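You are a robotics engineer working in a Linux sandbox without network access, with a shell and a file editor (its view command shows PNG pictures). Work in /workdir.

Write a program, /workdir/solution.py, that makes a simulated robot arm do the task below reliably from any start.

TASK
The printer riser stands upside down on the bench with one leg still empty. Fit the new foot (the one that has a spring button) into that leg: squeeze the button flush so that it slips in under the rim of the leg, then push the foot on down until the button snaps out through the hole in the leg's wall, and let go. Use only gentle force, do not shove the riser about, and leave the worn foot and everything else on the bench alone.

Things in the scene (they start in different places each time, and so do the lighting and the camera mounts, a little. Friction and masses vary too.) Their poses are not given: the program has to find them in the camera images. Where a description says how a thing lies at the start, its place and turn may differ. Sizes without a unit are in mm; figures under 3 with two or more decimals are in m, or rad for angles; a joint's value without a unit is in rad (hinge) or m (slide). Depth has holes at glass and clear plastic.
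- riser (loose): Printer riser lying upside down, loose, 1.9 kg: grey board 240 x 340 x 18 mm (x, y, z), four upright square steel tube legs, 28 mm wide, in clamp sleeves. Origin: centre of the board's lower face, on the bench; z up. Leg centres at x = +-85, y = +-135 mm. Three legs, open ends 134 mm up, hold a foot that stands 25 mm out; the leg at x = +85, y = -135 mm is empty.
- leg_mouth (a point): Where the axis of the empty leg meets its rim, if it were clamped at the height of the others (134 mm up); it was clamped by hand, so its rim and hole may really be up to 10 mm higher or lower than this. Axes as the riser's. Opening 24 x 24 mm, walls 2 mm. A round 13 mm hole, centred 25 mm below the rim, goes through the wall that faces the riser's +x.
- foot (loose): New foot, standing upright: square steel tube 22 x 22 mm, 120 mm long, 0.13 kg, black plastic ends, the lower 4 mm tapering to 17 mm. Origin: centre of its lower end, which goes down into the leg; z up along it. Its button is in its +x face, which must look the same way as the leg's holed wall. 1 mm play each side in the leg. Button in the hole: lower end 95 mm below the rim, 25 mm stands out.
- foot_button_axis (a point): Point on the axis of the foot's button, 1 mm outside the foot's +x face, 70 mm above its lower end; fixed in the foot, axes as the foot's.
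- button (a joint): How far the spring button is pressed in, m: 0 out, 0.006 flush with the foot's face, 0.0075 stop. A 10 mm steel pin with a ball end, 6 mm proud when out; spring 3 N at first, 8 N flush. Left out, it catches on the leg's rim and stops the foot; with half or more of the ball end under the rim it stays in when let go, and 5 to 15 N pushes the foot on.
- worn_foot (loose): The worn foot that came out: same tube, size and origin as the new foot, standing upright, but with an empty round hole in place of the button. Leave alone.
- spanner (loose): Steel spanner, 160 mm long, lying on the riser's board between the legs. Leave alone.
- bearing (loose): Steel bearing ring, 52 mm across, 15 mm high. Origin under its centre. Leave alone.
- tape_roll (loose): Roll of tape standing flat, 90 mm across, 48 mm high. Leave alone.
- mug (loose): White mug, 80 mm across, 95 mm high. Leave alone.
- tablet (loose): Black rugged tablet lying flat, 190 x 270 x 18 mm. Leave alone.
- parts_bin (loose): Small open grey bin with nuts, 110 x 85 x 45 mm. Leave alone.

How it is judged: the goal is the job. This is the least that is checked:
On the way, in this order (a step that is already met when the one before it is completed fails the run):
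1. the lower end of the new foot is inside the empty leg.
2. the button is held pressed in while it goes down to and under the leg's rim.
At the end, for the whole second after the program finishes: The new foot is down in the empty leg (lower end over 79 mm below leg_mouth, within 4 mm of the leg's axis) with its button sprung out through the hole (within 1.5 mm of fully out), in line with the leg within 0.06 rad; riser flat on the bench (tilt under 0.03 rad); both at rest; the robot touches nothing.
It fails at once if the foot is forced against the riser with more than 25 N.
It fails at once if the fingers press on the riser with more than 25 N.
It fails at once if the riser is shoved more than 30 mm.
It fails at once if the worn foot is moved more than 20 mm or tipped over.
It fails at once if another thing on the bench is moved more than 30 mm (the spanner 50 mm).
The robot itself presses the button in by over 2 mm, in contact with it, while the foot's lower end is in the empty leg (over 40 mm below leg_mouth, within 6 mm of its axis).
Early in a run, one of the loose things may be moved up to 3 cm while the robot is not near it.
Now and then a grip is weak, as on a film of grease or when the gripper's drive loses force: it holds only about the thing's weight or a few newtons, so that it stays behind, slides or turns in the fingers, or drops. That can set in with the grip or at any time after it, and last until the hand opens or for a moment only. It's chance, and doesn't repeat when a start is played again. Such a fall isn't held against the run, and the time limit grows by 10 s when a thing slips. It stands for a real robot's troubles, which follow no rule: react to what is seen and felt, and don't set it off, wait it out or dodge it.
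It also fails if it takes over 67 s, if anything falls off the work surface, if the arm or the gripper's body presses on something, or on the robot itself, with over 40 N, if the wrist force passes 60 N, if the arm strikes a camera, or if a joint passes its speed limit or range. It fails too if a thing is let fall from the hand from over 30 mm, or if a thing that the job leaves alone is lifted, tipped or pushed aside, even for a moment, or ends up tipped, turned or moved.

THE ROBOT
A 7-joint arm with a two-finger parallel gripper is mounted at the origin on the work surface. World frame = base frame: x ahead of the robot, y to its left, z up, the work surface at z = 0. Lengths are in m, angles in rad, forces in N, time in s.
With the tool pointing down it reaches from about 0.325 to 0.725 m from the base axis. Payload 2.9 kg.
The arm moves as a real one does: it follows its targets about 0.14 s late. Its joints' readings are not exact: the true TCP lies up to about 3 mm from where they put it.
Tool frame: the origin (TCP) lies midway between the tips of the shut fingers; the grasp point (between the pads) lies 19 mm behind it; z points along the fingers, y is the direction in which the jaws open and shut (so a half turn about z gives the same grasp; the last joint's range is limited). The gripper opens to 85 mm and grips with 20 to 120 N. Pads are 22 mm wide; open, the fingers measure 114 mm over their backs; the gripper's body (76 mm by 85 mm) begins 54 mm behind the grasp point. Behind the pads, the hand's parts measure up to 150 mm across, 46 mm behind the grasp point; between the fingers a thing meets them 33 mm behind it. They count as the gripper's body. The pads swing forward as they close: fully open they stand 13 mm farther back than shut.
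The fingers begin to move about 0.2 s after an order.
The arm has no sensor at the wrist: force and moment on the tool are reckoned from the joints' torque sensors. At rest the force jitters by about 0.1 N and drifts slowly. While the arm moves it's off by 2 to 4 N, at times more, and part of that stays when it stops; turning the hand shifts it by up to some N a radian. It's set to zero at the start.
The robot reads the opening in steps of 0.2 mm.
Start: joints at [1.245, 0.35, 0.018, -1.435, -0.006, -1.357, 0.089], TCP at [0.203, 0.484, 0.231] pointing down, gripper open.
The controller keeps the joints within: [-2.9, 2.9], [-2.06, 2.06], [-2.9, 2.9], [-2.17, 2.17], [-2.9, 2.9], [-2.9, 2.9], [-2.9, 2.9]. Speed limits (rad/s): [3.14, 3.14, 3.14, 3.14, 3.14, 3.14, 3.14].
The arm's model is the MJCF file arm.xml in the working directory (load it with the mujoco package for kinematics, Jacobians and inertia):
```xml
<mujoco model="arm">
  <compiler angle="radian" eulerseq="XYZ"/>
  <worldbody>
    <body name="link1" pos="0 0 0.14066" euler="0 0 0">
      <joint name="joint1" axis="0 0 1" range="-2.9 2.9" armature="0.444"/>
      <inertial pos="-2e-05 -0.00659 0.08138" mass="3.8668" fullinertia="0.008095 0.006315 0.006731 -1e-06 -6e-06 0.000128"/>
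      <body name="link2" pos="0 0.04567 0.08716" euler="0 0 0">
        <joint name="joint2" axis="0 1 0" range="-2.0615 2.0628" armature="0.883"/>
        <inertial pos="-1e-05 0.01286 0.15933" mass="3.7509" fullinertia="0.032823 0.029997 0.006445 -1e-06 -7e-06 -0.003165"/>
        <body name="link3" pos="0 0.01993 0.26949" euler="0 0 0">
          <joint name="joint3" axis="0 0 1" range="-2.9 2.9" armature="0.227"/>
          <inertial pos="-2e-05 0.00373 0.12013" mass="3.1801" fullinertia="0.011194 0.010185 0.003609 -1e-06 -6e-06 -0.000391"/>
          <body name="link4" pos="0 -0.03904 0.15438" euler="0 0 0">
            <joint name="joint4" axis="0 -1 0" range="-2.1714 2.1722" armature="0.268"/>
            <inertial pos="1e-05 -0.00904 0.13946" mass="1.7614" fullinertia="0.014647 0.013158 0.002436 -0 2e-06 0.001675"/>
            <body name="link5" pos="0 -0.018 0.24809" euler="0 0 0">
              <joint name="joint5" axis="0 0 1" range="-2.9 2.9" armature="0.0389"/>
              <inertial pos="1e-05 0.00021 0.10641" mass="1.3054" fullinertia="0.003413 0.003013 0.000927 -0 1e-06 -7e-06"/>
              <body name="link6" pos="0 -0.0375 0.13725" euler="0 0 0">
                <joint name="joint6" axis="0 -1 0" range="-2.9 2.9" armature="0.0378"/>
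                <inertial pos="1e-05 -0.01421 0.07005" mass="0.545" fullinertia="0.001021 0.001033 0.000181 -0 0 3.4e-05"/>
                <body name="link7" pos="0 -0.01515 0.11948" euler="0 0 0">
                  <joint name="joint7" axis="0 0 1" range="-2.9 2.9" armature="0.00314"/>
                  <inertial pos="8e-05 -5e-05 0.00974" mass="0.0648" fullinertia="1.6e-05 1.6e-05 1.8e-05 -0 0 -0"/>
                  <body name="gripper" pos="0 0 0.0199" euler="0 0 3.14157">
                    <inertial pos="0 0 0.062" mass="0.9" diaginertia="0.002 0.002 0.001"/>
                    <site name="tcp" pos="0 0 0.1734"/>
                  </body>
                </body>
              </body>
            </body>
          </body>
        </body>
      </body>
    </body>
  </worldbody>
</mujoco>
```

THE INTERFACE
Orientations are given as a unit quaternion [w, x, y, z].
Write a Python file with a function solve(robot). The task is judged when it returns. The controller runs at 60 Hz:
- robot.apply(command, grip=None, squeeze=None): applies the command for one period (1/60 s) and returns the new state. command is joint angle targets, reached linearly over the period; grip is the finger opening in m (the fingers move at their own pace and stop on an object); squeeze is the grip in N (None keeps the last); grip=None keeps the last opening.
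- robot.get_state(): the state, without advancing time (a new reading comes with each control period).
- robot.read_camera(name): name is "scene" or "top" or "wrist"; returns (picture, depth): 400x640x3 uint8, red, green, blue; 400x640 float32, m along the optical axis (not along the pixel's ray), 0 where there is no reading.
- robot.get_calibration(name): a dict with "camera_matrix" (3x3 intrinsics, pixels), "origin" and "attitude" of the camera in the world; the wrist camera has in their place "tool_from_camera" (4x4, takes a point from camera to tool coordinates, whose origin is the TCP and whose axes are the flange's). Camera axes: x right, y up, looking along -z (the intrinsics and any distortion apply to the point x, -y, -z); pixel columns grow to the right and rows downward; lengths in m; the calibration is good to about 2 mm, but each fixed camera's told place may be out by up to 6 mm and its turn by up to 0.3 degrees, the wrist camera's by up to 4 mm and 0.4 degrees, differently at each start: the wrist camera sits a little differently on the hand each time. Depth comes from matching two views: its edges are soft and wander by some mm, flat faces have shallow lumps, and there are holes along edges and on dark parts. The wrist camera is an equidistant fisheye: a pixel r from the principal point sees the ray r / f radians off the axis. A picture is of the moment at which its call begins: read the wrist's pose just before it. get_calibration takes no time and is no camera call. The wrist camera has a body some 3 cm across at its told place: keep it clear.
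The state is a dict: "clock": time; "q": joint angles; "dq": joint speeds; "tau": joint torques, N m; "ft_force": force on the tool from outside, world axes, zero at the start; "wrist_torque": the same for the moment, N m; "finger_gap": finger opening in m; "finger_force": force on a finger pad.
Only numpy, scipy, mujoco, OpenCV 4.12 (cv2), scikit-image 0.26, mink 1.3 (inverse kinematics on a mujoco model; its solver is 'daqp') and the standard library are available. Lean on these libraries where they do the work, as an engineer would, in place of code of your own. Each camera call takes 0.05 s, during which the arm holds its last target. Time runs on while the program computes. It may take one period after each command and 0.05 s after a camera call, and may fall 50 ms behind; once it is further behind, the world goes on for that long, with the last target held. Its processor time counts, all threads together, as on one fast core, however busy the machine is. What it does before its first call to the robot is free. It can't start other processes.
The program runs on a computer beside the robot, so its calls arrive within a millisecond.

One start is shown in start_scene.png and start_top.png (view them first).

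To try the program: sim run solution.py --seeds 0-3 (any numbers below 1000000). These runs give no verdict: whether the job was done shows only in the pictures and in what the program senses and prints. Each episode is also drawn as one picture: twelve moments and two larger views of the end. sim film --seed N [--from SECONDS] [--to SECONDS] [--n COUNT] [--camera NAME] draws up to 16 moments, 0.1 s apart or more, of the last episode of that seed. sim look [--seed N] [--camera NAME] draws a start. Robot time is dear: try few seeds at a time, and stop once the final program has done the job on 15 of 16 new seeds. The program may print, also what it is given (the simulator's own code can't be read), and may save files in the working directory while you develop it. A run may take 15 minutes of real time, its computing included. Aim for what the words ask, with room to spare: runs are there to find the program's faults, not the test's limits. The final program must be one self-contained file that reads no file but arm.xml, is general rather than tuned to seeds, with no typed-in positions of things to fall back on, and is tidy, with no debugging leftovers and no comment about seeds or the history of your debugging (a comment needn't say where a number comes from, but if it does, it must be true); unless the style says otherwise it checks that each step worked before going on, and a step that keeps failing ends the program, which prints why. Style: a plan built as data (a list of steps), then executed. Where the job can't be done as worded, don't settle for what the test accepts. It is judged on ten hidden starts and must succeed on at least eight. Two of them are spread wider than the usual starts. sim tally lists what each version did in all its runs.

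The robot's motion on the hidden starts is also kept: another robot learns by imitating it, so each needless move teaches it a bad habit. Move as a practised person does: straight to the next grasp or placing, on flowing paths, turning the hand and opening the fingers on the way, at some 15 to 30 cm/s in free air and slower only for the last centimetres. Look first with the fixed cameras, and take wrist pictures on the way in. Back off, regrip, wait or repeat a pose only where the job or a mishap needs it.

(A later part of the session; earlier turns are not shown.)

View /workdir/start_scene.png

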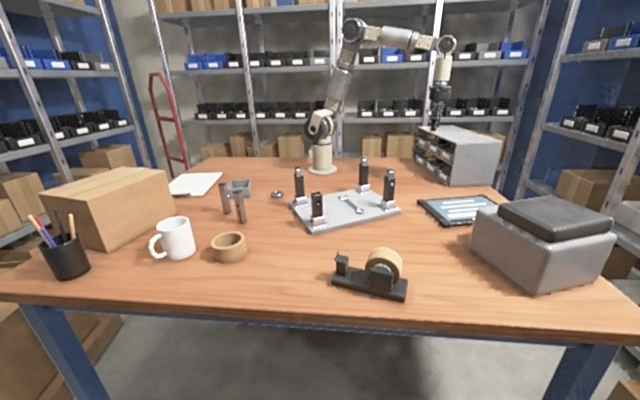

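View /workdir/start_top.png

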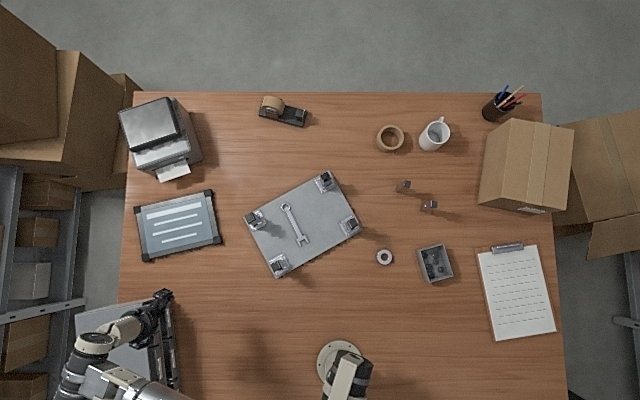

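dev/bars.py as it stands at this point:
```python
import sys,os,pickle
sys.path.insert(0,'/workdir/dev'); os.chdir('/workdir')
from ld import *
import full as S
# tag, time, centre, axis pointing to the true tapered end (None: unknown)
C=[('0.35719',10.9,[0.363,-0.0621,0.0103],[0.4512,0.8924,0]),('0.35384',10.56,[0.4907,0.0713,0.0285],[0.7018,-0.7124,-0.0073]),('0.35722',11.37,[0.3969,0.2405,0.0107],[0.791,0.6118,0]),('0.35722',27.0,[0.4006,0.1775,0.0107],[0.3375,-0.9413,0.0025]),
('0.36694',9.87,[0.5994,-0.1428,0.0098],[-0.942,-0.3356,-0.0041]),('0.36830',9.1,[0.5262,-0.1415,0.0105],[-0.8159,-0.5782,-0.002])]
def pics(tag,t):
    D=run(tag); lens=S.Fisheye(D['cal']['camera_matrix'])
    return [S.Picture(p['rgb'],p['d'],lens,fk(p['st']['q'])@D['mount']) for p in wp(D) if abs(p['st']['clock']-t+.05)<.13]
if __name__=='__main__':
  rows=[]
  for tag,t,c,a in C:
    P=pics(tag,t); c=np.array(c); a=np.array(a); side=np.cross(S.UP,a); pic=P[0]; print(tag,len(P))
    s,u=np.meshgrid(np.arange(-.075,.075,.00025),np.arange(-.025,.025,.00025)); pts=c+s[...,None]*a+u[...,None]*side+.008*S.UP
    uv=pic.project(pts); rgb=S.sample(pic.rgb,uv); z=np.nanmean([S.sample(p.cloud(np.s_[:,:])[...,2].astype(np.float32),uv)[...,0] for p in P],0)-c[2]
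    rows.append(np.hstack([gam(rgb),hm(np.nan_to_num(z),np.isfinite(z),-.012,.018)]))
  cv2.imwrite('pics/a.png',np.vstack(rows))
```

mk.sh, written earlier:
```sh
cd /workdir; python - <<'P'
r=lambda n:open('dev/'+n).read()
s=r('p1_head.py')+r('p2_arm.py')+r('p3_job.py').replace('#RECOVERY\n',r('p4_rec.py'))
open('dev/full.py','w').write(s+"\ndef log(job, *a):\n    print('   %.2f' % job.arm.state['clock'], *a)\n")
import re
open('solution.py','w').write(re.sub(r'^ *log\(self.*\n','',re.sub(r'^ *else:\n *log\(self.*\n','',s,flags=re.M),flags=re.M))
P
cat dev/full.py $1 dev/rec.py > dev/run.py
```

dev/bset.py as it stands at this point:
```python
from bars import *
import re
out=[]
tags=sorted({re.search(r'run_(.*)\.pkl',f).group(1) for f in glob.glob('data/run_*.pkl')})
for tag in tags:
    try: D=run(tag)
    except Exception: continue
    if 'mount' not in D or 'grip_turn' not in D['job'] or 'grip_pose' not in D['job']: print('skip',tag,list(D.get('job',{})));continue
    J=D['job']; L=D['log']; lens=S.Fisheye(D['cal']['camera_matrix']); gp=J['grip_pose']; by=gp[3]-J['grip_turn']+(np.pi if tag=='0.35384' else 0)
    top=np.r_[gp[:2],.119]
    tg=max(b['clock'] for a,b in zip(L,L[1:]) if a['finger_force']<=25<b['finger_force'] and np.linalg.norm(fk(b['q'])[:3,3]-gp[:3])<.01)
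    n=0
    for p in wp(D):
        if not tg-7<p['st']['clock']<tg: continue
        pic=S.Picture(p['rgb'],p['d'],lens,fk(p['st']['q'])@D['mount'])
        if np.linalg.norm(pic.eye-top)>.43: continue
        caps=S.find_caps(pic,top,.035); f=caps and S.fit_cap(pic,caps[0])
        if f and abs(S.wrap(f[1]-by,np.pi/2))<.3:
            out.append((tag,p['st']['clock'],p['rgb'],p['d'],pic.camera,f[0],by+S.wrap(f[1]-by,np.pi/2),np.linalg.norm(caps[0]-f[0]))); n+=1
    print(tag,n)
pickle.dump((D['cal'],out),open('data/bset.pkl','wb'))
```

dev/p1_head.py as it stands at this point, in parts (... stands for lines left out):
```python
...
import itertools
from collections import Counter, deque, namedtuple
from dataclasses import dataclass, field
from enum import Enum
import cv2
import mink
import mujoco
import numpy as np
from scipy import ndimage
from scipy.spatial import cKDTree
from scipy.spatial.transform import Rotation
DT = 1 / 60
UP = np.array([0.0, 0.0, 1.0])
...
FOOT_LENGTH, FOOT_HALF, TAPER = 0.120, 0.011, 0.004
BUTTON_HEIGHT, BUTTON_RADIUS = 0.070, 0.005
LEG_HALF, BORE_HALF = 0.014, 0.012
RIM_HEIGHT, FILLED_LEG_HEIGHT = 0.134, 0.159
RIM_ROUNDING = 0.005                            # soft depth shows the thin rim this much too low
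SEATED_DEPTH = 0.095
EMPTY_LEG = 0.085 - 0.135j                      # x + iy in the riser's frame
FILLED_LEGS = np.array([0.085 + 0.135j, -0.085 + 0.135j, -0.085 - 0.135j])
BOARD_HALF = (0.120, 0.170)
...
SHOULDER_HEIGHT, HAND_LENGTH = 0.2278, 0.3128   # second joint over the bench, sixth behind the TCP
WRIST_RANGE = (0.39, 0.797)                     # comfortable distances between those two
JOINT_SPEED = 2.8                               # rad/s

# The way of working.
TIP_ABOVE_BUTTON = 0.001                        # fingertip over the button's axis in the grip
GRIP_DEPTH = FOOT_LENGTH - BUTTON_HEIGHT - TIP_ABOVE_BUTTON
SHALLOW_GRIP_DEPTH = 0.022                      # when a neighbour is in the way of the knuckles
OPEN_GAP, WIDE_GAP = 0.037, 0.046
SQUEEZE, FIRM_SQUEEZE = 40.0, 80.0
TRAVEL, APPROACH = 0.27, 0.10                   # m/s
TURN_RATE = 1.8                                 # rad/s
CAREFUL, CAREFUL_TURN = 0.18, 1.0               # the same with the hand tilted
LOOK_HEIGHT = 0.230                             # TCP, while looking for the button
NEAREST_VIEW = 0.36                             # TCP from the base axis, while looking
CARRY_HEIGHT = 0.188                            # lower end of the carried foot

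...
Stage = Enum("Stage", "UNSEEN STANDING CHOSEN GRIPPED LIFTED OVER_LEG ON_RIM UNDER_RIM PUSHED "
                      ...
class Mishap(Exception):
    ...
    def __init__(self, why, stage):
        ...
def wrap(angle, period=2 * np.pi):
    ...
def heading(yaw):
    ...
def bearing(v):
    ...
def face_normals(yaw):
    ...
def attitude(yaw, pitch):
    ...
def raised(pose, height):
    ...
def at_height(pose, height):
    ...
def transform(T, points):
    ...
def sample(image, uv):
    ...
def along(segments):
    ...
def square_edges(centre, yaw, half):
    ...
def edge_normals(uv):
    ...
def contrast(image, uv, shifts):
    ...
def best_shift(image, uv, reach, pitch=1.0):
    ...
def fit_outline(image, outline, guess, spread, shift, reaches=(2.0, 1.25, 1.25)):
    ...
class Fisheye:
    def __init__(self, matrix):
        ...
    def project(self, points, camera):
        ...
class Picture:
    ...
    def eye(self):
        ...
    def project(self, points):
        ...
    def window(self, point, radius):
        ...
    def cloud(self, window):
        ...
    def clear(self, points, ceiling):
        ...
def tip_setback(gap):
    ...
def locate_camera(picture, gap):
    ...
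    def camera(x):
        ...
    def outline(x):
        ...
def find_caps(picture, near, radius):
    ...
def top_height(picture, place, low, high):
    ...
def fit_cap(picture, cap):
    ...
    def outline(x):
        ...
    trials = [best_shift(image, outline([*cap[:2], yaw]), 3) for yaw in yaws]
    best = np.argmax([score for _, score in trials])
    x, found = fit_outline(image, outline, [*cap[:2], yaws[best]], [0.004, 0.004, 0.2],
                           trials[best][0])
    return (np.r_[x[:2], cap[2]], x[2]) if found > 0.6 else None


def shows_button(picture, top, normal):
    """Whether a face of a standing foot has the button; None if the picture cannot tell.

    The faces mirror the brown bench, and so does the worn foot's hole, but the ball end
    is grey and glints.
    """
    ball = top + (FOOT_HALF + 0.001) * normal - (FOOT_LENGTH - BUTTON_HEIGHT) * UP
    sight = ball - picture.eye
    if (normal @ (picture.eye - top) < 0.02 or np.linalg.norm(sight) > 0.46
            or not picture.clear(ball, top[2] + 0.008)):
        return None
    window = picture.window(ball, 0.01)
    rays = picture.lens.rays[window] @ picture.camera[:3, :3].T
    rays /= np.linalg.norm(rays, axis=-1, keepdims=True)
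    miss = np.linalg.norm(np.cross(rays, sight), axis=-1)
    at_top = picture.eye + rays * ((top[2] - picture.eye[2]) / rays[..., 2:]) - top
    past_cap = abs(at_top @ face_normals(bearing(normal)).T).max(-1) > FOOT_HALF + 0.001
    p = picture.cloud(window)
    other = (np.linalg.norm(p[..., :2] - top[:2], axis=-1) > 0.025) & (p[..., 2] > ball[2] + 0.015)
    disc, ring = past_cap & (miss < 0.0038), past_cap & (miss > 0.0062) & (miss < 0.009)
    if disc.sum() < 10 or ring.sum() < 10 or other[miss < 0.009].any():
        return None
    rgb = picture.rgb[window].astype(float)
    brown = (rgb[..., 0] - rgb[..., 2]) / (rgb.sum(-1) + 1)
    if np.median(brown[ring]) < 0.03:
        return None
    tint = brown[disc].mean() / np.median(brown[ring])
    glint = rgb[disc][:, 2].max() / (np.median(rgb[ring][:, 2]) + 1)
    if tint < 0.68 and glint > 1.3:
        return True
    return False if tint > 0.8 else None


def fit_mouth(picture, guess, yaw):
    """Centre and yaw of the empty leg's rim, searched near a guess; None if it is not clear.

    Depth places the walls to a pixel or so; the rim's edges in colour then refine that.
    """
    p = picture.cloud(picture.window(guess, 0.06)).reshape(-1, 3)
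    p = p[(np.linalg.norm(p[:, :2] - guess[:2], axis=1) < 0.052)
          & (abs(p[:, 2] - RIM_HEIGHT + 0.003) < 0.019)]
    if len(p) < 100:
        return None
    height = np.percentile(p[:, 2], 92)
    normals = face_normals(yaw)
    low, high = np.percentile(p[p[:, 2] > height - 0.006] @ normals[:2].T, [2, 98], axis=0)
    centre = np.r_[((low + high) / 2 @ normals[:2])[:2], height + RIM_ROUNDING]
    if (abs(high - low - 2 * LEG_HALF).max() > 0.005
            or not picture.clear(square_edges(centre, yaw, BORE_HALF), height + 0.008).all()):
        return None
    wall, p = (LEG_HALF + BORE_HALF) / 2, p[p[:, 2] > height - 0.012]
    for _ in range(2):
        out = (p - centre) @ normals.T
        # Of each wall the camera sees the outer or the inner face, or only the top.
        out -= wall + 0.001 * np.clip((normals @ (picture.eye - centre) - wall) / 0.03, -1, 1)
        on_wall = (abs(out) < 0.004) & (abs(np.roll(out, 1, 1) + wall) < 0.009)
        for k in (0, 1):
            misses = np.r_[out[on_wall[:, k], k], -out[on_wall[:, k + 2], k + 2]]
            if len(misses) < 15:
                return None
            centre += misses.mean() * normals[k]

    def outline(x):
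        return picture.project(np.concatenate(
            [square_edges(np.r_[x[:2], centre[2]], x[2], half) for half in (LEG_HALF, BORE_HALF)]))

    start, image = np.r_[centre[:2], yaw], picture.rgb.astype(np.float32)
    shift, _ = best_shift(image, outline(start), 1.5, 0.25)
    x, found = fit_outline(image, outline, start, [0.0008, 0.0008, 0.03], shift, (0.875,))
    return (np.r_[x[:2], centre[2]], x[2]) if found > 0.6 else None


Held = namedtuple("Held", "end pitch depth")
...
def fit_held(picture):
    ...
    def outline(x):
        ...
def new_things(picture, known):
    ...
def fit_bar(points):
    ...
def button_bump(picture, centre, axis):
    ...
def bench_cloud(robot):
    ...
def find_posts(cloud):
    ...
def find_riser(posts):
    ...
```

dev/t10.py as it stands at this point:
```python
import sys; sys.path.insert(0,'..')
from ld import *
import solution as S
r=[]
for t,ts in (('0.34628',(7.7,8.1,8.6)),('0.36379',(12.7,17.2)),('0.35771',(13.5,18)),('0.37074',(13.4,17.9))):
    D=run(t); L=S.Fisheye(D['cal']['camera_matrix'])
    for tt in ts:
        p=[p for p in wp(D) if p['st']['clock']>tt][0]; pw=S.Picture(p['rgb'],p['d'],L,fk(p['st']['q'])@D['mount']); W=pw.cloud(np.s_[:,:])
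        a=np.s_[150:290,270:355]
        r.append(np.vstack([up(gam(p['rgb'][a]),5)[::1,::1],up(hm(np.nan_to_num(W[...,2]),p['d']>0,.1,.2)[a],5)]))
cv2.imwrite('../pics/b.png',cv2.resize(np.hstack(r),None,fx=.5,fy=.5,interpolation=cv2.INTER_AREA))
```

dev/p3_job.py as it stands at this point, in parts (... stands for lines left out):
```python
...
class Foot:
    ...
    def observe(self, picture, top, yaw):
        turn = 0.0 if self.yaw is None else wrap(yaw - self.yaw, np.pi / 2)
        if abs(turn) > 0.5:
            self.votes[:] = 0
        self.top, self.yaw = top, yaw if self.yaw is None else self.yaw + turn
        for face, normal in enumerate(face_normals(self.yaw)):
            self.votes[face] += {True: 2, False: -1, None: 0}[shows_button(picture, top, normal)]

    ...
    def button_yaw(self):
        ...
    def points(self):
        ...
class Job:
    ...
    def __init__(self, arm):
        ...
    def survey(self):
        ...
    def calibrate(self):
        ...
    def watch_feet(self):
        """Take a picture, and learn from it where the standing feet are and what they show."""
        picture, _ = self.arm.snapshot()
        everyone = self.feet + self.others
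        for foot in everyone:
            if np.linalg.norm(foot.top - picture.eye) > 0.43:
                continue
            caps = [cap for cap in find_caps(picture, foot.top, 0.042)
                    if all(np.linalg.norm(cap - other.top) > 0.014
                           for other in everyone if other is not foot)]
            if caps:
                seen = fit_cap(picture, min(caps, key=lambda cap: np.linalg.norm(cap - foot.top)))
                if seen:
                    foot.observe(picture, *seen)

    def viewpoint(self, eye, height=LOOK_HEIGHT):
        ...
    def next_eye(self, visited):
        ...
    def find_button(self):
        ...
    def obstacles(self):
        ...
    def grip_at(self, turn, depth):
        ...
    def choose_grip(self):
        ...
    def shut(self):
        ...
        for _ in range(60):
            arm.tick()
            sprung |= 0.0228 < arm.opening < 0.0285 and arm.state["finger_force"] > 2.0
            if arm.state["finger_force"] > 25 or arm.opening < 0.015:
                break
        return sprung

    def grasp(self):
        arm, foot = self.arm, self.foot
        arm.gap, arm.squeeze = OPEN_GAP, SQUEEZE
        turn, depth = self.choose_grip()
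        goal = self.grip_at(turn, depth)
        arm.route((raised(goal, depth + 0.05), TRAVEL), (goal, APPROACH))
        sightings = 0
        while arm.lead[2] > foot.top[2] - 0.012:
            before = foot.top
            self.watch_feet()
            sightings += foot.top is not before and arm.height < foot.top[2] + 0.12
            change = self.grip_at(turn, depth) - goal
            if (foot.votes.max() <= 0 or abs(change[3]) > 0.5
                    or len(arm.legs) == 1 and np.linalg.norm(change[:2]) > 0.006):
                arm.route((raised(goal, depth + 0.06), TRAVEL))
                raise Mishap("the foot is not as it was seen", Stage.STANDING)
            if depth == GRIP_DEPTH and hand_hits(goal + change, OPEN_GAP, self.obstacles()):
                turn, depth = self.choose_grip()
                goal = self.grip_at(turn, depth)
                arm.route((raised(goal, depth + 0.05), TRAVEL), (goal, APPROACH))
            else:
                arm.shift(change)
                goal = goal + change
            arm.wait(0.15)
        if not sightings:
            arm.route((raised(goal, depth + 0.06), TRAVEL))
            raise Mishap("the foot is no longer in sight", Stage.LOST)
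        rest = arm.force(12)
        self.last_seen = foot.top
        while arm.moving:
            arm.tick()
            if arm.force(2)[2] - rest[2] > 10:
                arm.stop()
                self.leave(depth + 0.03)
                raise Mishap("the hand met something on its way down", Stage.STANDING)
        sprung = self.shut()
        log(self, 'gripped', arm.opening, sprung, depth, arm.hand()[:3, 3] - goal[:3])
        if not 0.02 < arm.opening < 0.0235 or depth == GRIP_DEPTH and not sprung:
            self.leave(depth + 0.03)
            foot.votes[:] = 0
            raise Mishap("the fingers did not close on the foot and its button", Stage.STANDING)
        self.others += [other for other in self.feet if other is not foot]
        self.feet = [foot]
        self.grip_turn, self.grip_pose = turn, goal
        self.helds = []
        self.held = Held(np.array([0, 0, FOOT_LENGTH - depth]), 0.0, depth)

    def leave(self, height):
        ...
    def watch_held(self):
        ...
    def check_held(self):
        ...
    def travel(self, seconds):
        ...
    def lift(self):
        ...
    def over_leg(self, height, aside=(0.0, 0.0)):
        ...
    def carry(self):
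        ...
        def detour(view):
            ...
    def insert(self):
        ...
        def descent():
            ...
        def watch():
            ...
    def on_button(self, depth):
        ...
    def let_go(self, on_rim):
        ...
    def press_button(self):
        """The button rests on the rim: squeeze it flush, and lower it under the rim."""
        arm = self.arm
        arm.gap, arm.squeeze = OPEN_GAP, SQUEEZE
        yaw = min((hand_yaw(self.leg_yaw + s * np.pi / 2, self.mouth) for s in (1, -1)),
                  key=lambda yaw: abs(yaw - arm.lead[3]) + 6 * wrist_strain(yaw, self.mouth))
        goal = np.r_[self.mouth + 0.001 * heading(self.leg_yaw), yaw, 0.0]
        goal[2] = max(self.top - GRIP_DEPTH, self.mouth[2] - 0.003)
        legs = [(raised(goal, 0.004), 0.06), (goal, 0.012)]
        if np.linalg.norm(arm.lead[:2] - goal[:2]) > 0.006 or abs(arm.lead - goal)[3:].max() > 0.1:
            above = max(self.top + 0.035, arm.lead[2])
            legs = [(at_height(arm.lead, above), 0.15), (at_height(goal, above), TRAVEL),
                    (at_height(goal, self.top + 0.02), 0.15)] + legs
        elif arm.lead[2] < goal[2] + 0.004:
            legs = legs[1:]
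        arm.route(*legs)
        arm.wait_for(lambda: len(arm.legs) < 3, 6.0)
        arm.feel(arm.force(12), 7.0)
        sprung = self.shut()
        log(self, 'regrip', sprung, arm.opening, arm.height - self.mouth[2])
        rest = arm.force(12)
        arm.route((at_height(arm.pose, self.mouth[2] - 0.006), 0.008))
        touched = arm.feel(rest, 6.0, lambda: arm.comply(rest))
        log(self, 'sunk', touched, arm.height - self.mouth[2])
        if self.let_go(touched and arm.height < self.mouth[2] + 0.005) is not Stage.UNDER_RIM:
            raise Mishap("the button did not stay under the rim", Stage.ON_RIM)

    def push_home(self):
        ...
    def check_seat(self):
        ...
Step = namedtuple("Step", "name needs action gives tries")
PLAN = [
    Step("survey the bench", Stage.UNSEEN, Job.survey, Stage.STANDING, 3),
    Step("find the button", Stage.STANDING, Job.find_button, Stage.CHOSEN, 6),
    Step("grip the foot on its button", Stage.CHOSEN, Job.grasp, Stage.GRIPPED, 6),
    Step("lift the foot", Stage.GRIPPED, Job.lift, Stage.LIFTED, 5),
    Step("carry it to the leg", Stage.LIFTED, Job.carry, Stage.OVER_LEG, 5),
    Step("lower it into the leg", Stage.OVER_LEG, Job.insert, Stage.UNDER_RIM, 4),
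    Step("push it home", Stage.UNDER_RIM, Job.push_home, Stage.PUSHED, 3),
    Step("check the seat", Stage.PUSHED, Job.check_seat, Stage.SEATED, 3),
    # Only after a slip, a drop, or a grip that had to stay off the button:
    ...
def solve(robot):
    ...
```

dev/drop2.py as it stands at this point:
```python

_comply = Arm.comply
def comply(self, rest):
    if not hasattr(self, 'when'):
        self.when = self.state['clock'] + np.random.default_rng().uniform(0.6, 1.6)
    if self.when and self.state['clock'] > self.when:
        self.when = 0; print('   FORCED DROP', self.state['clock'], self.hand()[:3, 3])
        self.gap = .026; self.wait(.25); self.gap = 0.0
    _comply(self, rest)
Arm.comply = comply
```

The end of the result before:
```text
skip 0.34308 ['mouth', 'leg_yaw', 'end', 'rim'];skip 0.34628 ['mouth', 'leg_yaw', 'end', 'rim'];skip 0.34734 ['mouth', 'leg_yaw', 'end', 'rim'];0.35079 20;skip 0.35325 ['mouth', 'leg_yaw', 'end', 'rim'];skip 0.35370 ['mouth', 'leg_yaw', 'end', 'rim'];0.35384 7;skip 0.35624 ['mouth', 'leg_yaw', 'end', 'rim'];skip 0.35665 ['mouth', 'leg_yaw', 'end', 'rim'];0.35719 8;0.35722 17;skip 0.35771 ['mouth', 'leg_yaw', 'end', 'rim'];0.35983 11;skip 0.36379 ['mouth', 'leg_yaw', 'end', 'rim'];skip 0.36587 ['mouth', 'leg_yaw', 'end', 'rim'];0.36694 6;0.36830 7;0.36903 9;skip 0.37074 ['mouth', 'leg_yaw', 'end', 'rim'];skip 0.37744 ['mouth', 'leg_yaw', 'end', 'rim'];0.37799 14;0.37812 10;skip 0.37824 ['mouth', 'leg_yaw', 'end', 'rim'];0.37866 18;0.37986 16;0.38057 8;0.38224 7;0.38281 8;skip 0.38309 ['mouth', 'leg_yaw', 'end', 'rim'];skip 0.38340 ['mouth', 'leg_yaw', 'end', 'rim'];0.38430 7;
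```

```bash
cd /workdir/dev && python - <<'E'
s=open('bset.py').read()
s=s.replace("    if 'mount' not in D or 'grip_turn'","""    if 'mount' in D and 'rim' in D['job'] and 'grip_pose' not in D['job']:
        G=[fk(l['q']) for l in D['log'] if l['finger_force']>25]; y0=S.bearing(G[0][:,0])
        D['job'].update(grip_pose=np.r_[G[0][:3,3],y0,0],grip_turn=S.bearing(G[-1][:,0])-D['job']['leg_yaw'])
    if 'mount' not in D or 'grip_turn'""")
open('bset.py','w').write(s)
E
python bset.py | tr '\n' ';'
cat > beval.py <<'E'
from bars import *
cal,B=pickle.load(open('data/bset.pkl','rb')); lens=S.Fisheye(cal['camera_matrix'])
print('cap centre err',np.percentile([b[7] for b in B],[50,95,100]))
rows=[]
for tag,t,rgb,d,cam,top,by,_ in B:
    pic=S.Picture(rgb,d,lens,cam)
    for k,n in enumerate(S.face_normals(by)):
        facing=n@(pic.eye-top); v=S.shows_button(pic,top,n)
        ball=top+(.011+.003)*n-.05*S.UP; side=np.cross(S.UP,n)
        cl=pic.cloud(np.s_[:,:]).astype(np.float32)
        def at(q): return S.sample(cl,pic.project(q+np.array([[0,0,0],.001*side,-.001*side]))[None])[0].mean(0)
        a=at(ball); b=[at(ball+dz*S.UP) for dz in(-.016,)]
        rows.append((tag,t,k==0,facing,v,(a-top)@n-.011,a[2]-ball[2],np.linalg.norm(pic.eye-top)))
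for lo,hi in((-.01,.005),(.005,.02),(.02,.03),(.03,.045),(.045,.07),(.07,.12),(.12,.4)):
    for tr in(True,False):
        R=[r for r in rows if r[2]==tr and lo<=r[3]<hi]
        if R: print(lo,hi,tr,len(R),'T/F/N',[sum(r[4] is x for r in R) for x in(True,False,None)],'out',(np.nanpercentile([r[5] for r in R],[0,10,50,90,100])*1e3).round(1),'dz',(np.nanpercentile([r[6] for r in R],[0,10,50,90,100])*1e3).round(0))
print([r for r in rows if r[4] is not None and r[4]!=r[2]])
E
python beval.py
```

```text
0.34308 11;0.34628 8;0.34734 9;0.35079 20;0.35325 13;0.35370 9;0.35384 7;0.35624 11;0.35665 8;0.35719 8;0.35722 17;0.35771 10;0.35983 11;0.36379 9;0.36587 15;0.36694 6;0.36830 7;0.36903 9;0.37074 8;0.37744 8;0.37799 14;0.37812 10;0.37824 12;0.37866 18;0.37986 16;0.38057 8;0.38224 7;0.38281 8;0.38309 9;0.38340 7;0.38430 7;cap centre err [0.00086443 0.00344365 0.00555487]
-0.01 0.005 True 39 T/F/N [0, 0, 39] out [-0.2  1.   1.9  2.8  5. ] dz [-41.   3.  15.  25.  41.]
-0.01 0.005 False 67 T/F/N [0, 0, 67] out [-0.9 -0.2  6.   7.8  8.3] dz [-70. -70. -65.  47.  49.]
0.005 0.02 True 35 T/F/N [0, 0, 35] out [2.7 2.9 3.  3.1 3.1] dz [-6. -0.  3.  5.  8.]
0.005 0.02 False 68 T/F/N [0, 0, 68] out [1.6 2.3 3.6 5.2 5.6] dz [-70. -70. -68. -65. -57.]
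0.02 0.03 True 11 T/F/N [10, 0, 1] out [2.7 2.8 3.1 3.1 3.2] dz [-9. -4.  2.  3.  3.]
0.02 0.03 False 38 T/F/N [0, 34, 4] out [-0.7 -0.2  0.6  1.4  2.9] dz [-70. -69. -65. -59.  -2.]
0.03 0.045 True 26 T/F/N [21, 0, 5] out [-2.1  2.   3.1  3.3  3.4] dz [-52. -14.   1.   4.   4.]
0.03 0.045 False 59 T/F/N [2, 50, 7] out [-3.6 -2.4 -1.   0.1  1.2] dz [-69. -65. -48. -34. -19.]
0.045 0.07 True 47 T/F/N [41, 0, 6] out [-3.9  1.3  3.1  3.4  3.5] dz [-47. -11.   1.   2.   3.]
0.045 0.07 False 97 T/F/N [0, 95, 2] out [-8.6 -2.4 -1.1 -0.3  2. ] dz [-68. -38. -23. -16.  -7.]
0.07 0.12 True 31 T/F/N [29, 0, 2] out [-9.9  0.5  3.   3.6  4. ] dz [-44.  -9.   0.   2.   4.]
0.07 0.12 False 64 T/F/N [0, 64, 0] out [-7.8 -3.1 -1.1  0.1  1.4] dz [-42. -23. -16. -10.  -5.]
0.12 0.4 True 43 T/F/N [33, 1, 9] out [-4.5  2.   4.   5.   6. ] dz [-12.  -1.   2.   3.   4.]
0.12 0.4 False 88 T/F/N [0, 86, 2] out [-5.9 -2.2 -0.5  1.   2.9] dz [-23. -11.  -6.  -3.  -0.]
[('0.35370', 2.3833, True, np.float64(0.3430612943116513), False, np.float64(0.0020509053896041046), np.float64(-0.0008667310815291124), np.float64(0.4246849868140769)), ('0.35384', 40.4583, False, np.float64(0.0349965421505752), True, np.float64(nan), np.float64(nan), np.float64(0.23967806665750305)), ('0.35384', 40.525, False, np.float64(0.030019392689589714), True, np.float64(nan), np.float64(nan), np.float64(0.2428312010013817))]
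```

```bash
cd /workdir && python - <<'E'
s=open('dev/p1_head.py').read()
i=s.index('def shows_button('); j=s.index('def fit_mouth(')
s=s[:i]+'''def shows_button(picture, top, normal):
    """Whether a face of a standing foot has the button; None if the picture cannot tell.

    Seen along the face, the ball end stands out in depth.  Seen more squarely it must also be
    grey and glint, where the face mirrors the brown bench, as does the worn foot's hole.
    """
    ball = top + (FOOT_HALF + 0.001) * normal - (FOOT_LENGTH - BUTTON_HEIGHT) * UP
    sight, facing = ball - picture.eye, normal @ (picture.eye - top)
    if facing < 0.005 or np.linalg.norm(sight) > 0.46 or not picture.clear(ball, top[2] + 0.008):
        return None
    window = picture.window(ball, 0.01)
    rays = picture.lens.rays[window] @ picture.camera[:3, :3].T
    rays /= np.linalg.norm(rays, axis=-1, keepdims=True)
    miss = np.linalg.norm(np.cross(rays, sight), axis=-1)
    p = picture.cloud(window)
    other = (np.linalg.norm(p[..., :2] - top[:2], axis=-1) > 0.025) & (p[..., 2] > ball[2] + 0.015)
    tip = p[np.linalg.norm(np.cross(rays, sight + 0.002 * normal), axis=-1) < 0.0013] - ball
    tip = tip[np.isfinite(tip[:, 2])]
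    if len(tip) == 0 or other[miss < 0.009].any():
        return None
    out, rise = np.median(tip @ normal), np.median(tip[:, 2])
    proud = out > 0.0005 and abs(rise) < 0.012
    if facing < 0.04:
        return True if proud else False if rise < -0.03 else None
    at_top = picture.eye + rays * ((top[2] - picture.eye[2]) / rays[..., 2:]) - top
    past_cap = abs(at_top @ face_normals(bearing(normal)).T).max(-1) > FOOT_HALF + 0.001
    disc, ring = past_cap & (miss < 0.0038), past_cap & (miss > 0.0062) & (miss < 0.009)
    rgb = picture.rgb[window].astype(float)
    brown = (rgb[..., 0] - rgb[..., 2]) / (rgb.sum(-1) + 1)
    if disc.sum() < 10 or ring.sum() < 10 or np.median(brown[ring]) < 0.03:
        return None
    tint = brown[disc].mean() / np.median(brown[ring])
    glint = rgb[disc][:, 2].max() / (np.median(rgb[ring][:, 2]) + 1)
    if proud and tint < 0.68 and glint > 1.3:
        return True
    return False if tint > 0.8 else None


'''+s[j:]
open('dev/p1_head.py','w').write(s)
E
sh dev/mk.sh; cd dev; python beval.py | sed 's/np.float64//g'
```

```text
cap centre err [0.00086443 0.00344365 0.00555487]
-0.01 0.005 True 39 T/F/N [0, 0, 39] out [-0.2  1.   1.9  2.8  5. ] dz [-41.   3.  15.  25.  41.]
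-0.01 0.005 False 67 T/F/N [0, 0, 67] out [-0.9 -0.2  6.   7.8  8.3] dz [-70. -70. -65.  47.  49.]
0.005 0.02 True 35 T/F/N [35, 0, 0] out [2.7 2.9 3.  3.1 3.1] dz [-6. -0.  3.  5.  8.]
0.005 0.02 False 68 T/F/N [0, 68, 0] out [1.6 2.3 3.6 5.2 5.6] dz [-70. -70. -68. -65. -57.]
0.02 0.03 True 11 T/F/N [11, 0, 0] out [2.7 2.8 3.1 3.1 3.2] dz [-9. -4.  2.  3.  3.]
0.02 0.03 False 38 T/F/N [1, 37, 0] out [-0.7 -0.2  0.6  1.4  2.9] dz [-70. -69. -65. -59.  -2.]
0.03 0.045 True 26 T/F/N [21, 1, 4] out [-2.1  2.   3.1  3.3  3.4] dz [-52. -14.   1.   4.   4.]
0.03 0.045 False 59 T/F/N [0, 58, 1] out [-3.6 -2.4 -1.   0.1  1.2] dz [-69. -65. -48. -34. -19.]
0.045 0.07 True 47 T/F/N [35, 0, 12] out [-3.9  1.3  3.1  3.4  3.5] dz [-47. -11.   1.   2.   3.]
0.045 0.07 False 97 T/F/N [0, 95, 2] out [-8.6 -2.4 -1.1 -0.3  2. ] dz [-68. -38. -23. -16.  -7.]
0.07 0.12 True 31 T/F/N [21, 0, 10] out [-9.9  0.5  3.   3.6  4. ] dz [-44.  -9.   0.   2.   4.]
0.07 0.12 False 64 T/F/N [0, 64, 0] out [-7.8 -3.1 -1.1  0.1  1.4] dz [-42. -23. -16. -10.  -5.]
0.12 0.4 True 43 T/F/N [28, 1, 14] out [-4.5  2.   4.   5.   6. ] dz [-12.  -1.   2.   3.   4.]
0.12 0.4 False 88 T/F/N [0, 86, 2] out [-5.9 -2.2 -0.5  1.   2.9] dz [-23. -11.  -6.  -3.  -0.]
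[('0.35325', 3.0167, False, (0.02674427550473148), True, (0.0029082086904889445), (-0.0023366529793563268), (0.25466381540970867)), ('0.35325', 3.2833, True, (0.03437872785740737), False, (nan), (nan), (0.26871741368879637)), ('0.35370', 2.3833, True, (0.3430612943116513), False, (0.0020509053896041046), (-0.0008667310815291124), (0.4246849868140769))]
```

```bash
cd /workdir/dev && cat > bvis.py <<'E'
from bars import *
cal,B=pickle.load(open('data/bset.pkl','rb')); lens=S.Fisheye(cal['camera_matrix']); ims=[]
for tag,t,rgb,d,cam,top,by,_ in B:
    pic=S.Picture(rgb,d,lens,cam)
    for k,n in enumerate(S.face_normals(by)):
        f=n@(pic.eye-top); v=S.shows_button(pic,top,n)
        if (k==0 and .03<f<.12 and not v) or (k and v):
            ball=top+.014*n-.05*S.UP; uv=pic.project(ball); z=pic.cloud(np.s_[:,:])[...,2]
            im=np.vstack([up(gam(crop(rgb,uv,30)),2),up(crop(hm(np.nan_to_num(z),np.isfinite(z),0,.13),uv,30),2)]); cv2.circle(im,(60,180),2,(255,255,255)); cv2.putText(im,'%s %d %.1f'%(tag[3:],k,t),(1,10),0,.38,(0,0,255)); ims.append(im)
while len(ims)%10: ims.append(ims[0]*0)
cv2.imwrite('pics/b.png',np.vstack([np.hstack(ims[i:i+10]) for i in range(0,len(ims),10)]))
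E
python bvis.py
```

View /workdir/pics/b.png

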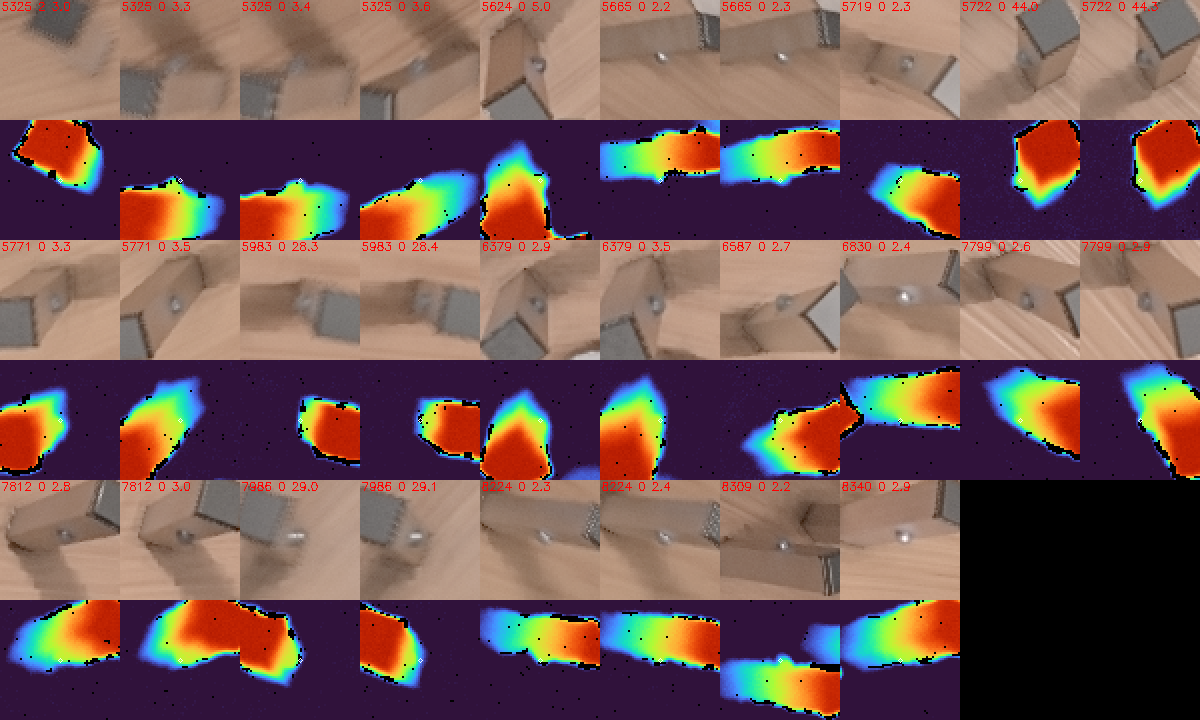

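```bash
cd /workdir && python - <<'E'
s=open('dev/p1_head.py').read()
i=s.index('def shows_button('); j=s.index('def fit_mouth(')
s=s[:i]+'''def shows_button(picture, top, normal):
    """Whether a face of a standing foot has the button; None if the picture cannot tell.

    A face mirrors the brown bench, and so does the worn foot's hole, but the ball end is grey
    and glints.  At a grazing angle, or if the face mirrors something else, only depth can tell.
    """
    ball = top + (FOOT_HALF + 0.001) * normal - (FOOT_LENGTH - BUTTON_HEIGHT) * UP
    sight, facing = ball - picture.eye, normal @ (picture.eye - top)
    if facing < 0.005 or np.linalg.norm(sight) > 0.46 or not picture.clear(ball, top[2] + 0.008):
        return None
    window = picture.window(ball, 0.01)
    rays = picture.lens.rays[window] @ picture.camera[:3, :3].T
    rays /= np.linalg.norm(rays, axis=-1, keepdims=True)
    miss = np.linalg.norm(np.cross(rays, sight), axis=-1)
    p = picture.cloud(window)
    other = (np.linalg.norm(p[..., :2] - top[:2], axis=-1) > 0.025) & (p[..., 2] > ball[2] + 0.015)
    if other[miss < 0.009].any():
        return None
    at_top = picture.eye + rays * ((top[2] - picture.eye[2]) / rays[..., 2:]) - top
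    past_cap = abs(at_top @ face_normals(bearing(normal)).T).max(-1) > FOOT_HALF + 0.001
    disc, ring = past_cap & (miss < 0.0038), past_cap & (miss > 0.0062) & (miss < 0.009)
    rgb = picture.rgb[window].astype(float)
    brown = (rgb[..., 0] - rgb[..., 2]) / (rgb.sum(-1) + 1)
    if facing > 0.04 and min(disc.sum(), ring.sum()) >= 10 and np.median(brown[ring]) > 0.03:
        tint = brown[disc].mean() / np.median(brown[ring])
        glint = rgb[disc][:, 2].max() / (np.median(rgb[ring][:, 2]) + 1)
        return True if tint < 0.68 and glint > 1.3 else False if tint > 0.8 else None
    tip = p[np.linalg.norm(np.cross(rays, sight + 0.002 * normal), axis=-1) < 0.0013] - ball
    tip = tip[np.isfinite(tip[:, 2])]
    if len(tip) < 3 or facing > 0.12:
        return None
    if np.median(tip @ normal) > 0.0015 and abs(tip[:, 2]).max() < 0.012:
        return True
    return False if tip[:, 2].max() < -0.03 else None


'''+s[j:]
open('dev/p1_head.py','w').write(s)
E
sh dev/mk.sh; cd dev; python beval.py | sed 's/np.float64//g' | cut -c1-60,200-; echo depth only; sed -i 's/if facing > 0.04 and/if facing > 4 and/' full.py;  python beval.py | sed 's/np.float64//g'| cut -c1-50; sh mk.sh
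```

```text
cap centre err [0.00086443 0.00344365 0.00555487]
-0.01 0.005 True 39 T/F/N [0, 0, 39] out [-0.2  1.   1.9  2.
-0.01 0.005 False 67 T/F/N [0, 0, 67] out [-0.9 -0.2  6.   7
0.005 0.02 True 35 T/F/N [24, 0, 11] out [2.7 2.9 3.  3.1 3.
0.005 0.02 False 68 T/F/N [0, 67, 1] out [1.6 2.3 3.6 5.2 5.
0.02 0.03 True 11 T/F/N [7, 0, 4] out [2.7 2.8 3.1 3.1 3.2] 
0.02 0.03 False 38 T/F/N [0, 36, 2] out [-0.7 -0.2  0.6  1.4
0.03 0.045 True 26 T/F/N [17, 1, 8] out [-2.1  2.   3.1  3.3
0.03 0.045 False 59 T/F/N [0, 49, 10] out [-3.6 -2.4 -1.   0
0.045 0.07 True 47 T/F/N [41, 0, 6] out [-3.9  1.3  3.1  3.4
0.045 0.07 False 97 T/F/N [0, 95, 2] out [-8.6 -2.4 -1.1 -0.
0.07 0.12 True 31 T/F/N [29, 0, 2] out [-9.9  0.5  3.   3.6 
0.07 0.12 False 64 T/F/N [0, 64, 0] out [-7.8 -3.1 -1.1  0.1
0.12 0.4 True 43 T/F/N [33, 1, 9] out [-4.5  2.   4.   5.   
0.12 0.4 False 88 T/F/N [0, 86, 2] out [-5.9 -2.2 -0.5  1.  
[('0.35325', 3.2833, True, (0.03437872785740737), False, (na, (0.4246849868140769))]
depth only
cap centre err [0.00086443 0.00344365 0.00555487]
-0.01 0.005 True 39 T/F/N [0, 0, 39] out [-0.2  1.
-0.01 0.005 False 67 T/F/N [0, 0, 67] out [-0.9 -0
0.005 0.02 True 35 T/F/N [24, 0, 11] out [2.7 2.9 
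0.005 0.02 False 68 T/F/N [0, 67, 1] out [1.6 2.3 
0.02 0.03 True 11 T/F/N [7, 0, 4] out [2.7 2.8 3.1
0.02 0.03 False 38 T/F/N [0, 36, 2] out [-0.7 -0.2
0.03 0.045 True 26 T/F/N [17, 2, 7] out [-2.1  2. 
0.03 0.045 False 59 T/F/N [0, 41, 18] out [-3.6 -2
0.045 0.07 True 47 T/F/N [29, 2, 16] out [-3.9  1.
0.045 0.07 False 97 T/F/N [0, 12, 85] out [-8.6 -2
0.07 0.12 True 31 T/F/N [18, 1, 12] out [-9.9  0.5
0.07 0.12 False 64 T/F/N [0, 2, 62] out [-7.8 -3.1
0.12 0.4 True 43 T/F/N [0, 0, 43] out [-4.5  2.   
0.12 0.4 False 88 T/F/N [0, 0, 88] out [-5.9 -2.2 
[('0.35325', 3.2833, True, (0.03437872785740737),
```

```bash
cd /workdir && python - <<'E'
def sub(f,a,b):
    s=open(f).read(); assert s.count(a)==1,(f,a,s.count(a)); open(f,'w').write(s.replace(a,b))
h,j='dev/p1_head.py','dev/p3_job.py'
sub(h,'TRAVEL, APPROACH = 0.27, 0.10                   #','TRAVEL, APPROACH = 0.27, 0.085                  #')
sub(j,'''        for face, normal in enumerate(face_normals(self.yaw)):
            self.votes[face] += {True: 2, False: -1, None: 0}[shows_button(picture, top, normal)]
''','''        # Only one face has the button, and fresh sightings must be able to outvote old ones.
        self.votes = np.minimum(self.votes, 3)
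        for face, normal in enumerate(face_normals(self.yaw)):
            seen = shows_button(picture, top, normal)
            if seen:
                self.votes[self.votes > 0] -= 1
            self.votes[face] += {True: 2, False: -1, None: 0}[seen]
''')
sub(j,'''                    foot.observe(picture, *seen)
''','''                    foot.observe(picture, *seen)
        return picture
''')
s=open(j).read()
a=s.index('    def grasp(self):'); b=s.index('        rest = arm.force(12)\n        self.last_seen = foot.top')
s=s[:a]+'''    def reach_for_foot(self):
        """Come down over the foot, following it in the pictures until the fingertips are at its
        top.  Returns the grip's turn, depth and pose."""
        arm, foot = self.arm, self.foot
        turn, depth = self.choose_grip()
        goal = self.grip_at(turn, depth)
        arm.route((raised(goal, depth + 0.05), TRAVEL), (goal, APPROACH))
        while len(arm.legs) == 2 or arm.height > foot.top[2] + 0.012:
            expected, descending = foot.top, len(arm.legs) < 2
            close = descending and arm.height < foot.top[2] + 0.04
            picture = self.watch_feet()
            if close and not find_caps(picture, expected, 0.006):
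                arm.stop()
                arm.route((raised(goal, depth + 0.06), TRAVEL))
                arm.finish()
                self.last_seen = foot.top
                self.watch_feet()
                raise Mishap("the foot is no longer under the hand",
                             Stage.LOST if foot.top is self.last_seen else Stage.STANDING)
            change = self.grip_at(turn, depth) - goal
            if (foot.votes.max() <= 0 or abs(change[3]) > 0.5
                    or descending and np.linalg.norm(change[:2]) > 0.006):
                arm.route((raised(goal, depth + 0.06), TRAVEL))
                raise Mishap("the foot is not as it was seen", Stage.STANDING)
            if not close and depth == GRIP_DEPTH and hand_hits(goal + change, OPEN_GAP, self.obstacles()):
                turn, depth = self.choose_grip()
                goal = self.grip_at(turn, depth)
                arm.route((raised(goal, depth + 0.05), TRAVEL), (goal, APPROACH))
            else:
                arm.shift(change)
                goal = goal + change
            log(self, 'reach', close, round(arm.height - foot.top[2], 3), change, foot.votes, foot.top is expected)
            arm.wait(0.05 if descending else 0.15)
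        return turn, depth, goal

    def grasp(self):
        arm, foot = self.arm, self.foot
        arm.gap, arm.squeeze = OPEN_GAP, SQUEEZE
        turn, depth, goal = self.reach_for_foot()
'''+s[b:]
open(j,'w').write(s)
E
sed -i 's/self.gap = .026; self.wait(.25)/self.gap = .036; self.wait(.3)/' dev/drop2.py
sh dev/mk.sh dev/drop2.py; sim run dev/run.py --seeds 28,29,31 2>&1 | grep -v -e drawn -e ' mouth ' | cut -c1-300
```

```text
seed 28: ran (20.02 s, 0.07 s of it while the program computed)
  peaks (forces smoothed over 0.04 s; joint_speed as a share of its limit): {'wrist_N': 9.01, 'joint_speed': 0.62}
  printed:
    tag 0.37799
       0.14 [0.4446 0.3762 0.134 ] 2.6690277222744956 [array([ 0.5519, -0.1007,  0.12  ]), array([ 0.5114, -0.3161,  0.12  ])]
       1.96 found [(array([ 0.5552, -0.1053,  0.1189]), 1.0930979638584823, array([-1.,  2.,  0.,  0.])), (array([ 0.5114, -0.3161,  0.12  ]), None, array([0., 0., 0., 0.]))]
       2.02 reach False 0.114 [ 0.0003 -0.0003 -0.0002  0.0199  0.    ] [-2.  3.  0.  0.] False
       2.24 reach False 0.113 [-0.0005  0.0008  0.     -0.1491  0.    ] [-3.  4.  0.  0.] False
       2.46 reach False 0.104 [0.0013 0.0005 0.0001 0.1679 0.    ] [-4.  4.  0.  0.] False
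       2.67 reach False 0.088 [-0.0016  0.0012 -0.     -0.0148  0.    ] [-5.  3.  0.  0.] False
       2.89 reach False 0.072 [ 0.0001  0.0003  0.     -0.003   0.    ] [-6.  3.  0.  0.] False
       3.01 reach False 0.064 [ 0.0003 -0.0001 -0.0001 -0.0064  0.    ] [-7.  4.  0.  0.] False
       3.12 reach False 0.055 [ 0.0003 -0.0001  0.0001  0.0281  0.    ] [-8.  3.  0.  0.] False
       3.24 reach False 0.045 [ 0.0001 -0.      0.0001 -0.021   0.    ] [-9.  3.  0.  0.] False
       3.36 reach True 0.036 [ 0.0002 -0.0001  0.0001 -0.0096  0.    ] [-10.   3.   0.  -1.] False
    At 4.0 s, could not grip the foot on its button: the foot is no longer under the hand.
       4.11 found [(array([ 0.5376, -0.0897,  0.1191]), 1.1116685805674393, array([-12.,   3.,   0.,  -3.])), (array([ 0.5151, -0.3203,  0.1181]), 1.3296595782898253, array([-2., -2.,  0.,  0.]))]
       4.17 reach False 0.059 [ 0.      0.0002  0.     -0.0044  0.    ] [-13.   3.   0.  -4.] False
       4.39 reach False 0.063 [-0.      0.      0.      0.0117  0.    ] [-14.   3.   0.  -5.] False
       4.51 reach False 0.062 [-0.0001  0.     -0.0002 -0.0117  0.    ] [-15.   3.   0.  -6.] False
       4.62 reach False 0.053 [-0.0002 -0.0001 -0.      0.0204  0.    ] [-16.   3.   0.  -7.] False
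       4.74 reach False 0.042 [-0.0001 -0.0001  0.0001 -0.0144  0.    ] [-17.   3.   0.  -8.] False
       4.86 reach True 0.034 [ 0.      0.0002 -0.0002 -0.004   0.    ] [-18.   3.   0.  -9.] False
       4.97 reach True 0.022 [-0.0002 -0.0003  0.      0.0083  0.    ] [-19.   3.   0. -10.] False
       5.09 reach True 0.011 [-0.0001  0.0001  0.     -0.      0.    ] [-20.   3.   0. -11.] False
       6.11 gripped 0.021581999999999997 True 0.04899999999999999 [ 0.0016 -0.0003  0.0005]
       9.41 (0.055, (-0.02, 0)) Held(end=array([-0.0011,  0.    ,  0.0715]), pitch=0.0039875195256407195, depth=0.04849708690661429)
       FORCED DROP 11.4583 [0.4483 0.3768 0.1691]
       11.84 SLID in 0.025502285108559786
       12.07 touch True tips - seen 0.017166180263083405 sunk 0.0773315346283568 give [0. 0. 0.]
       12.54 let go False 0.035697474399072754
       13.86 regrip True 0.021581999999999997 0.003809055150341703
       14.91 sunk True -0.0002015597452537793
       15.43 let go True 0.047966073738746895
       17.81 pushed True 0.022773770268075755
       18.68 seat 0.022029118509532375
    The foot is fitted.
seed 29: ran (19.67 s)
  peaks (forces smoothed over 0.04 s; joint_speed as a share of its limit): {'wrist_N': 10.0, 'joint_speed': 0.72}
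  printed:
    tag 0.38224
       0.07 [0.5277 0.392  0.134 ] 3.0432751920822185 [array([ 0.5508, -0.2247,  0.12  ]), array([ 0.4934, -0.2827,  0.12  ])]
       2.28 found [(array([ 0.547 , -0.2211,  0.1181]), 0.6125211665131347, array([-2., -2.,  0.,  0.])), (array([ 0.491 , -0.2843,  0.1178]), 1.383450046341931, array([-1.,  2.,  0.,  0.]))]
       2.35 reach False 0.114 [ 0.0002  0.0001  0.0003 -0.0385  0.    ] [-2.  3.  0.  0.] False
       2.57 reach False 0.113 [ 0.0015 -0.0001  0.0001  0.0162  0.    ] [-3.  4.  0.  0.] False
       2.78 reach False 0.105 [ 0.0024  0.0008  0.0003 -0.0112  0.    ] [-4.  4.  0.  0.] False
       3.00 reach False 0.089 [-0.0077  0.028   0.0006  0.0044  0.    ] [-5.  3.  0.  0.] False
       3.22 reach False 0.074 [0. 0. 0. 0. 0.] [-5.  3.  0.  0.] True
       3.33 reach False 0.066 [0. 0. 0. 0. 0.] [-5.  3.  0.  0.] True
       3.45 reach False 0.057 [0. 0. 0. 0. 0.] [-5.  3.  0.  0.] True
       3.57 reach False 0.048 [-0.0023  0.0003  0.0005  0.0338  0.    ] [-6.  3.  0. -1.] False
       3.68 reach False 0.039 [-0.      0.0004  0.     -0.0476  0.    ] [-7.  3.  0. -2.] False
       3.80 reach True 0.03 [-0.      0.0003  0.      0.0332  0.    ] [-8.  3.  0. -3.] False
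       3.92 reach True 0.018 [ 0.0001 -0.      0.     -0.0192  0.    ] [-9.  3.  0. -4.] False
       5.02 gripped 0.021581999999999997 True 0.04899999999999999 [ 0.0005 -0.0004  0.0006]
       5.95 SLID Held(end=array([-0.0006,  0.0002,  0.0761]), pitch=0.015214635298463616, depth=0.04390959346534024) 12.497827112674713 0.18000369190236593
       6.27 SLID Held(end=array([-0.0013,  0.0002,  0.0786]), pitch=0.011823197374989877, depth=0.04143867019646964) 83.04918050765991 0.24132209852322004
       8.72 (0.055, (-0.02, 0)) Held(end=array([-0.0012, -0.0002,  0.0787]), pitch=0.011644820908335168, depth=0.041345498496779334)
       FORCED DROP 10.4667 [0.5287 0.3973 0.196 ]
       10.83 SLID in 0.000976643147181766
       11.08 touch True tips - seen 0.04150135280510453 sunk 0.0775220040477137 give [0. 0. 0.]
       11.55 let go False 0.010859869304380404
       13.28 regrip True 0.021581999999999997 0.0034551925488193747
       14.43 sunk True -0.001329087879849089
       14.95 let go True 0.048625529231167
       17.45 pushed True 0.022634233655623698
       18.32 seat 0.02286706277203529
    The foot is fitted.
seed 31: ran (18.57 s, 0.07 s of it while the program computed)
  peaks (forces smoothed over 0.04 s; joint_speed as a share of its limit): {'wrist_N': 11.56, 'joint_speed': 0.46}
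  printed:
    tag 0.35803
       0.13 [ 0.5877 -0.1652  0.134 ] -0.6800791893700886 [array([ 0.4753, -0.34  ,  0.12  ]), array([ 0.4212, -0.2422,  0.12  ])]
       3.28 found [(array([ 0.4664, -0.3398,  0.1193]), 1.024226348010172, array([-5., -5.,  0.,  0.])), (array([ 0.4005, -0.2361,  0.1193]), 0.20437519915991198, array([-6., -5.,  0.,  2.]))]
       3.35 reach False 0.113 [ 0.0001 -0.0002  0.0001 -0.0127  0.    ] [-7. -5.  0.  3.] False
       3.57 reach False 0.112 [0. 0. 0. 0. 0.] [-7. -5.  0.  3.] True
       3.78 reach False 0.096 [0. 0. 0. 0. 0.] [-7. -5.  0.  3.] True
       4.00 reach False 0.069 [0. 0. 0. 0. 0.] [-7. -5.  0.  3.] True
       4.12 reach False 0.056 [ 0.0004  0.0005 -0.0001 -0.0068  0.    ] [-8. -5.  0.  4.] False
       4.23 reach False 0.044 [-0.      0.0004  0.0001 -0.0083  0.    ] [-9. -5.  0.  4.] False
       4.35 reach True 0.036 [0.0002 0.     0.0001 0.0193 0.    ] [-10.  -5.   0.   4.] False
       4.47 reach True 0.025 [-0.0002 -0.     -0.     -0.0219  0.    ] [-11.  -5.   0.   4.] False
       4.58 reach True 0.014 [ 0.0002 -0.     -0.      0.0175  0.    ] [-12.  -5.   0.   4.] False
       5.63 gripped 0.021581999999999997 True 0.04899999999999999 [ 0.0002 -0.0002  0.0005]
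       7.67 (0.055, (-0.02, 0)) Held(end=array([-0.0011, -0.0004,  0.0716]), pitch=-0.0009390157636323449, depth=0.048424685288728654)
       FORCED DROP 9.9 [ 0.5814 -0.1625  0.174 ]
       10.53 touch True tips - seen 0.010323467732652886 sunk 0.061251846978618456 give [0. 0. 0.]
       11.00 let go False 0.04413092359727033
       12.18 regrip True 0.021581999999999997 0.005513398508944278
       13.25 sunk True 0.0008189248998596299
       13.77 let go True 0.04868138314175549
       16.35 pushed True 0.022358662608038232
       17.22 seat 0.02248566785753378
    The foot is fitted.
3 run
```

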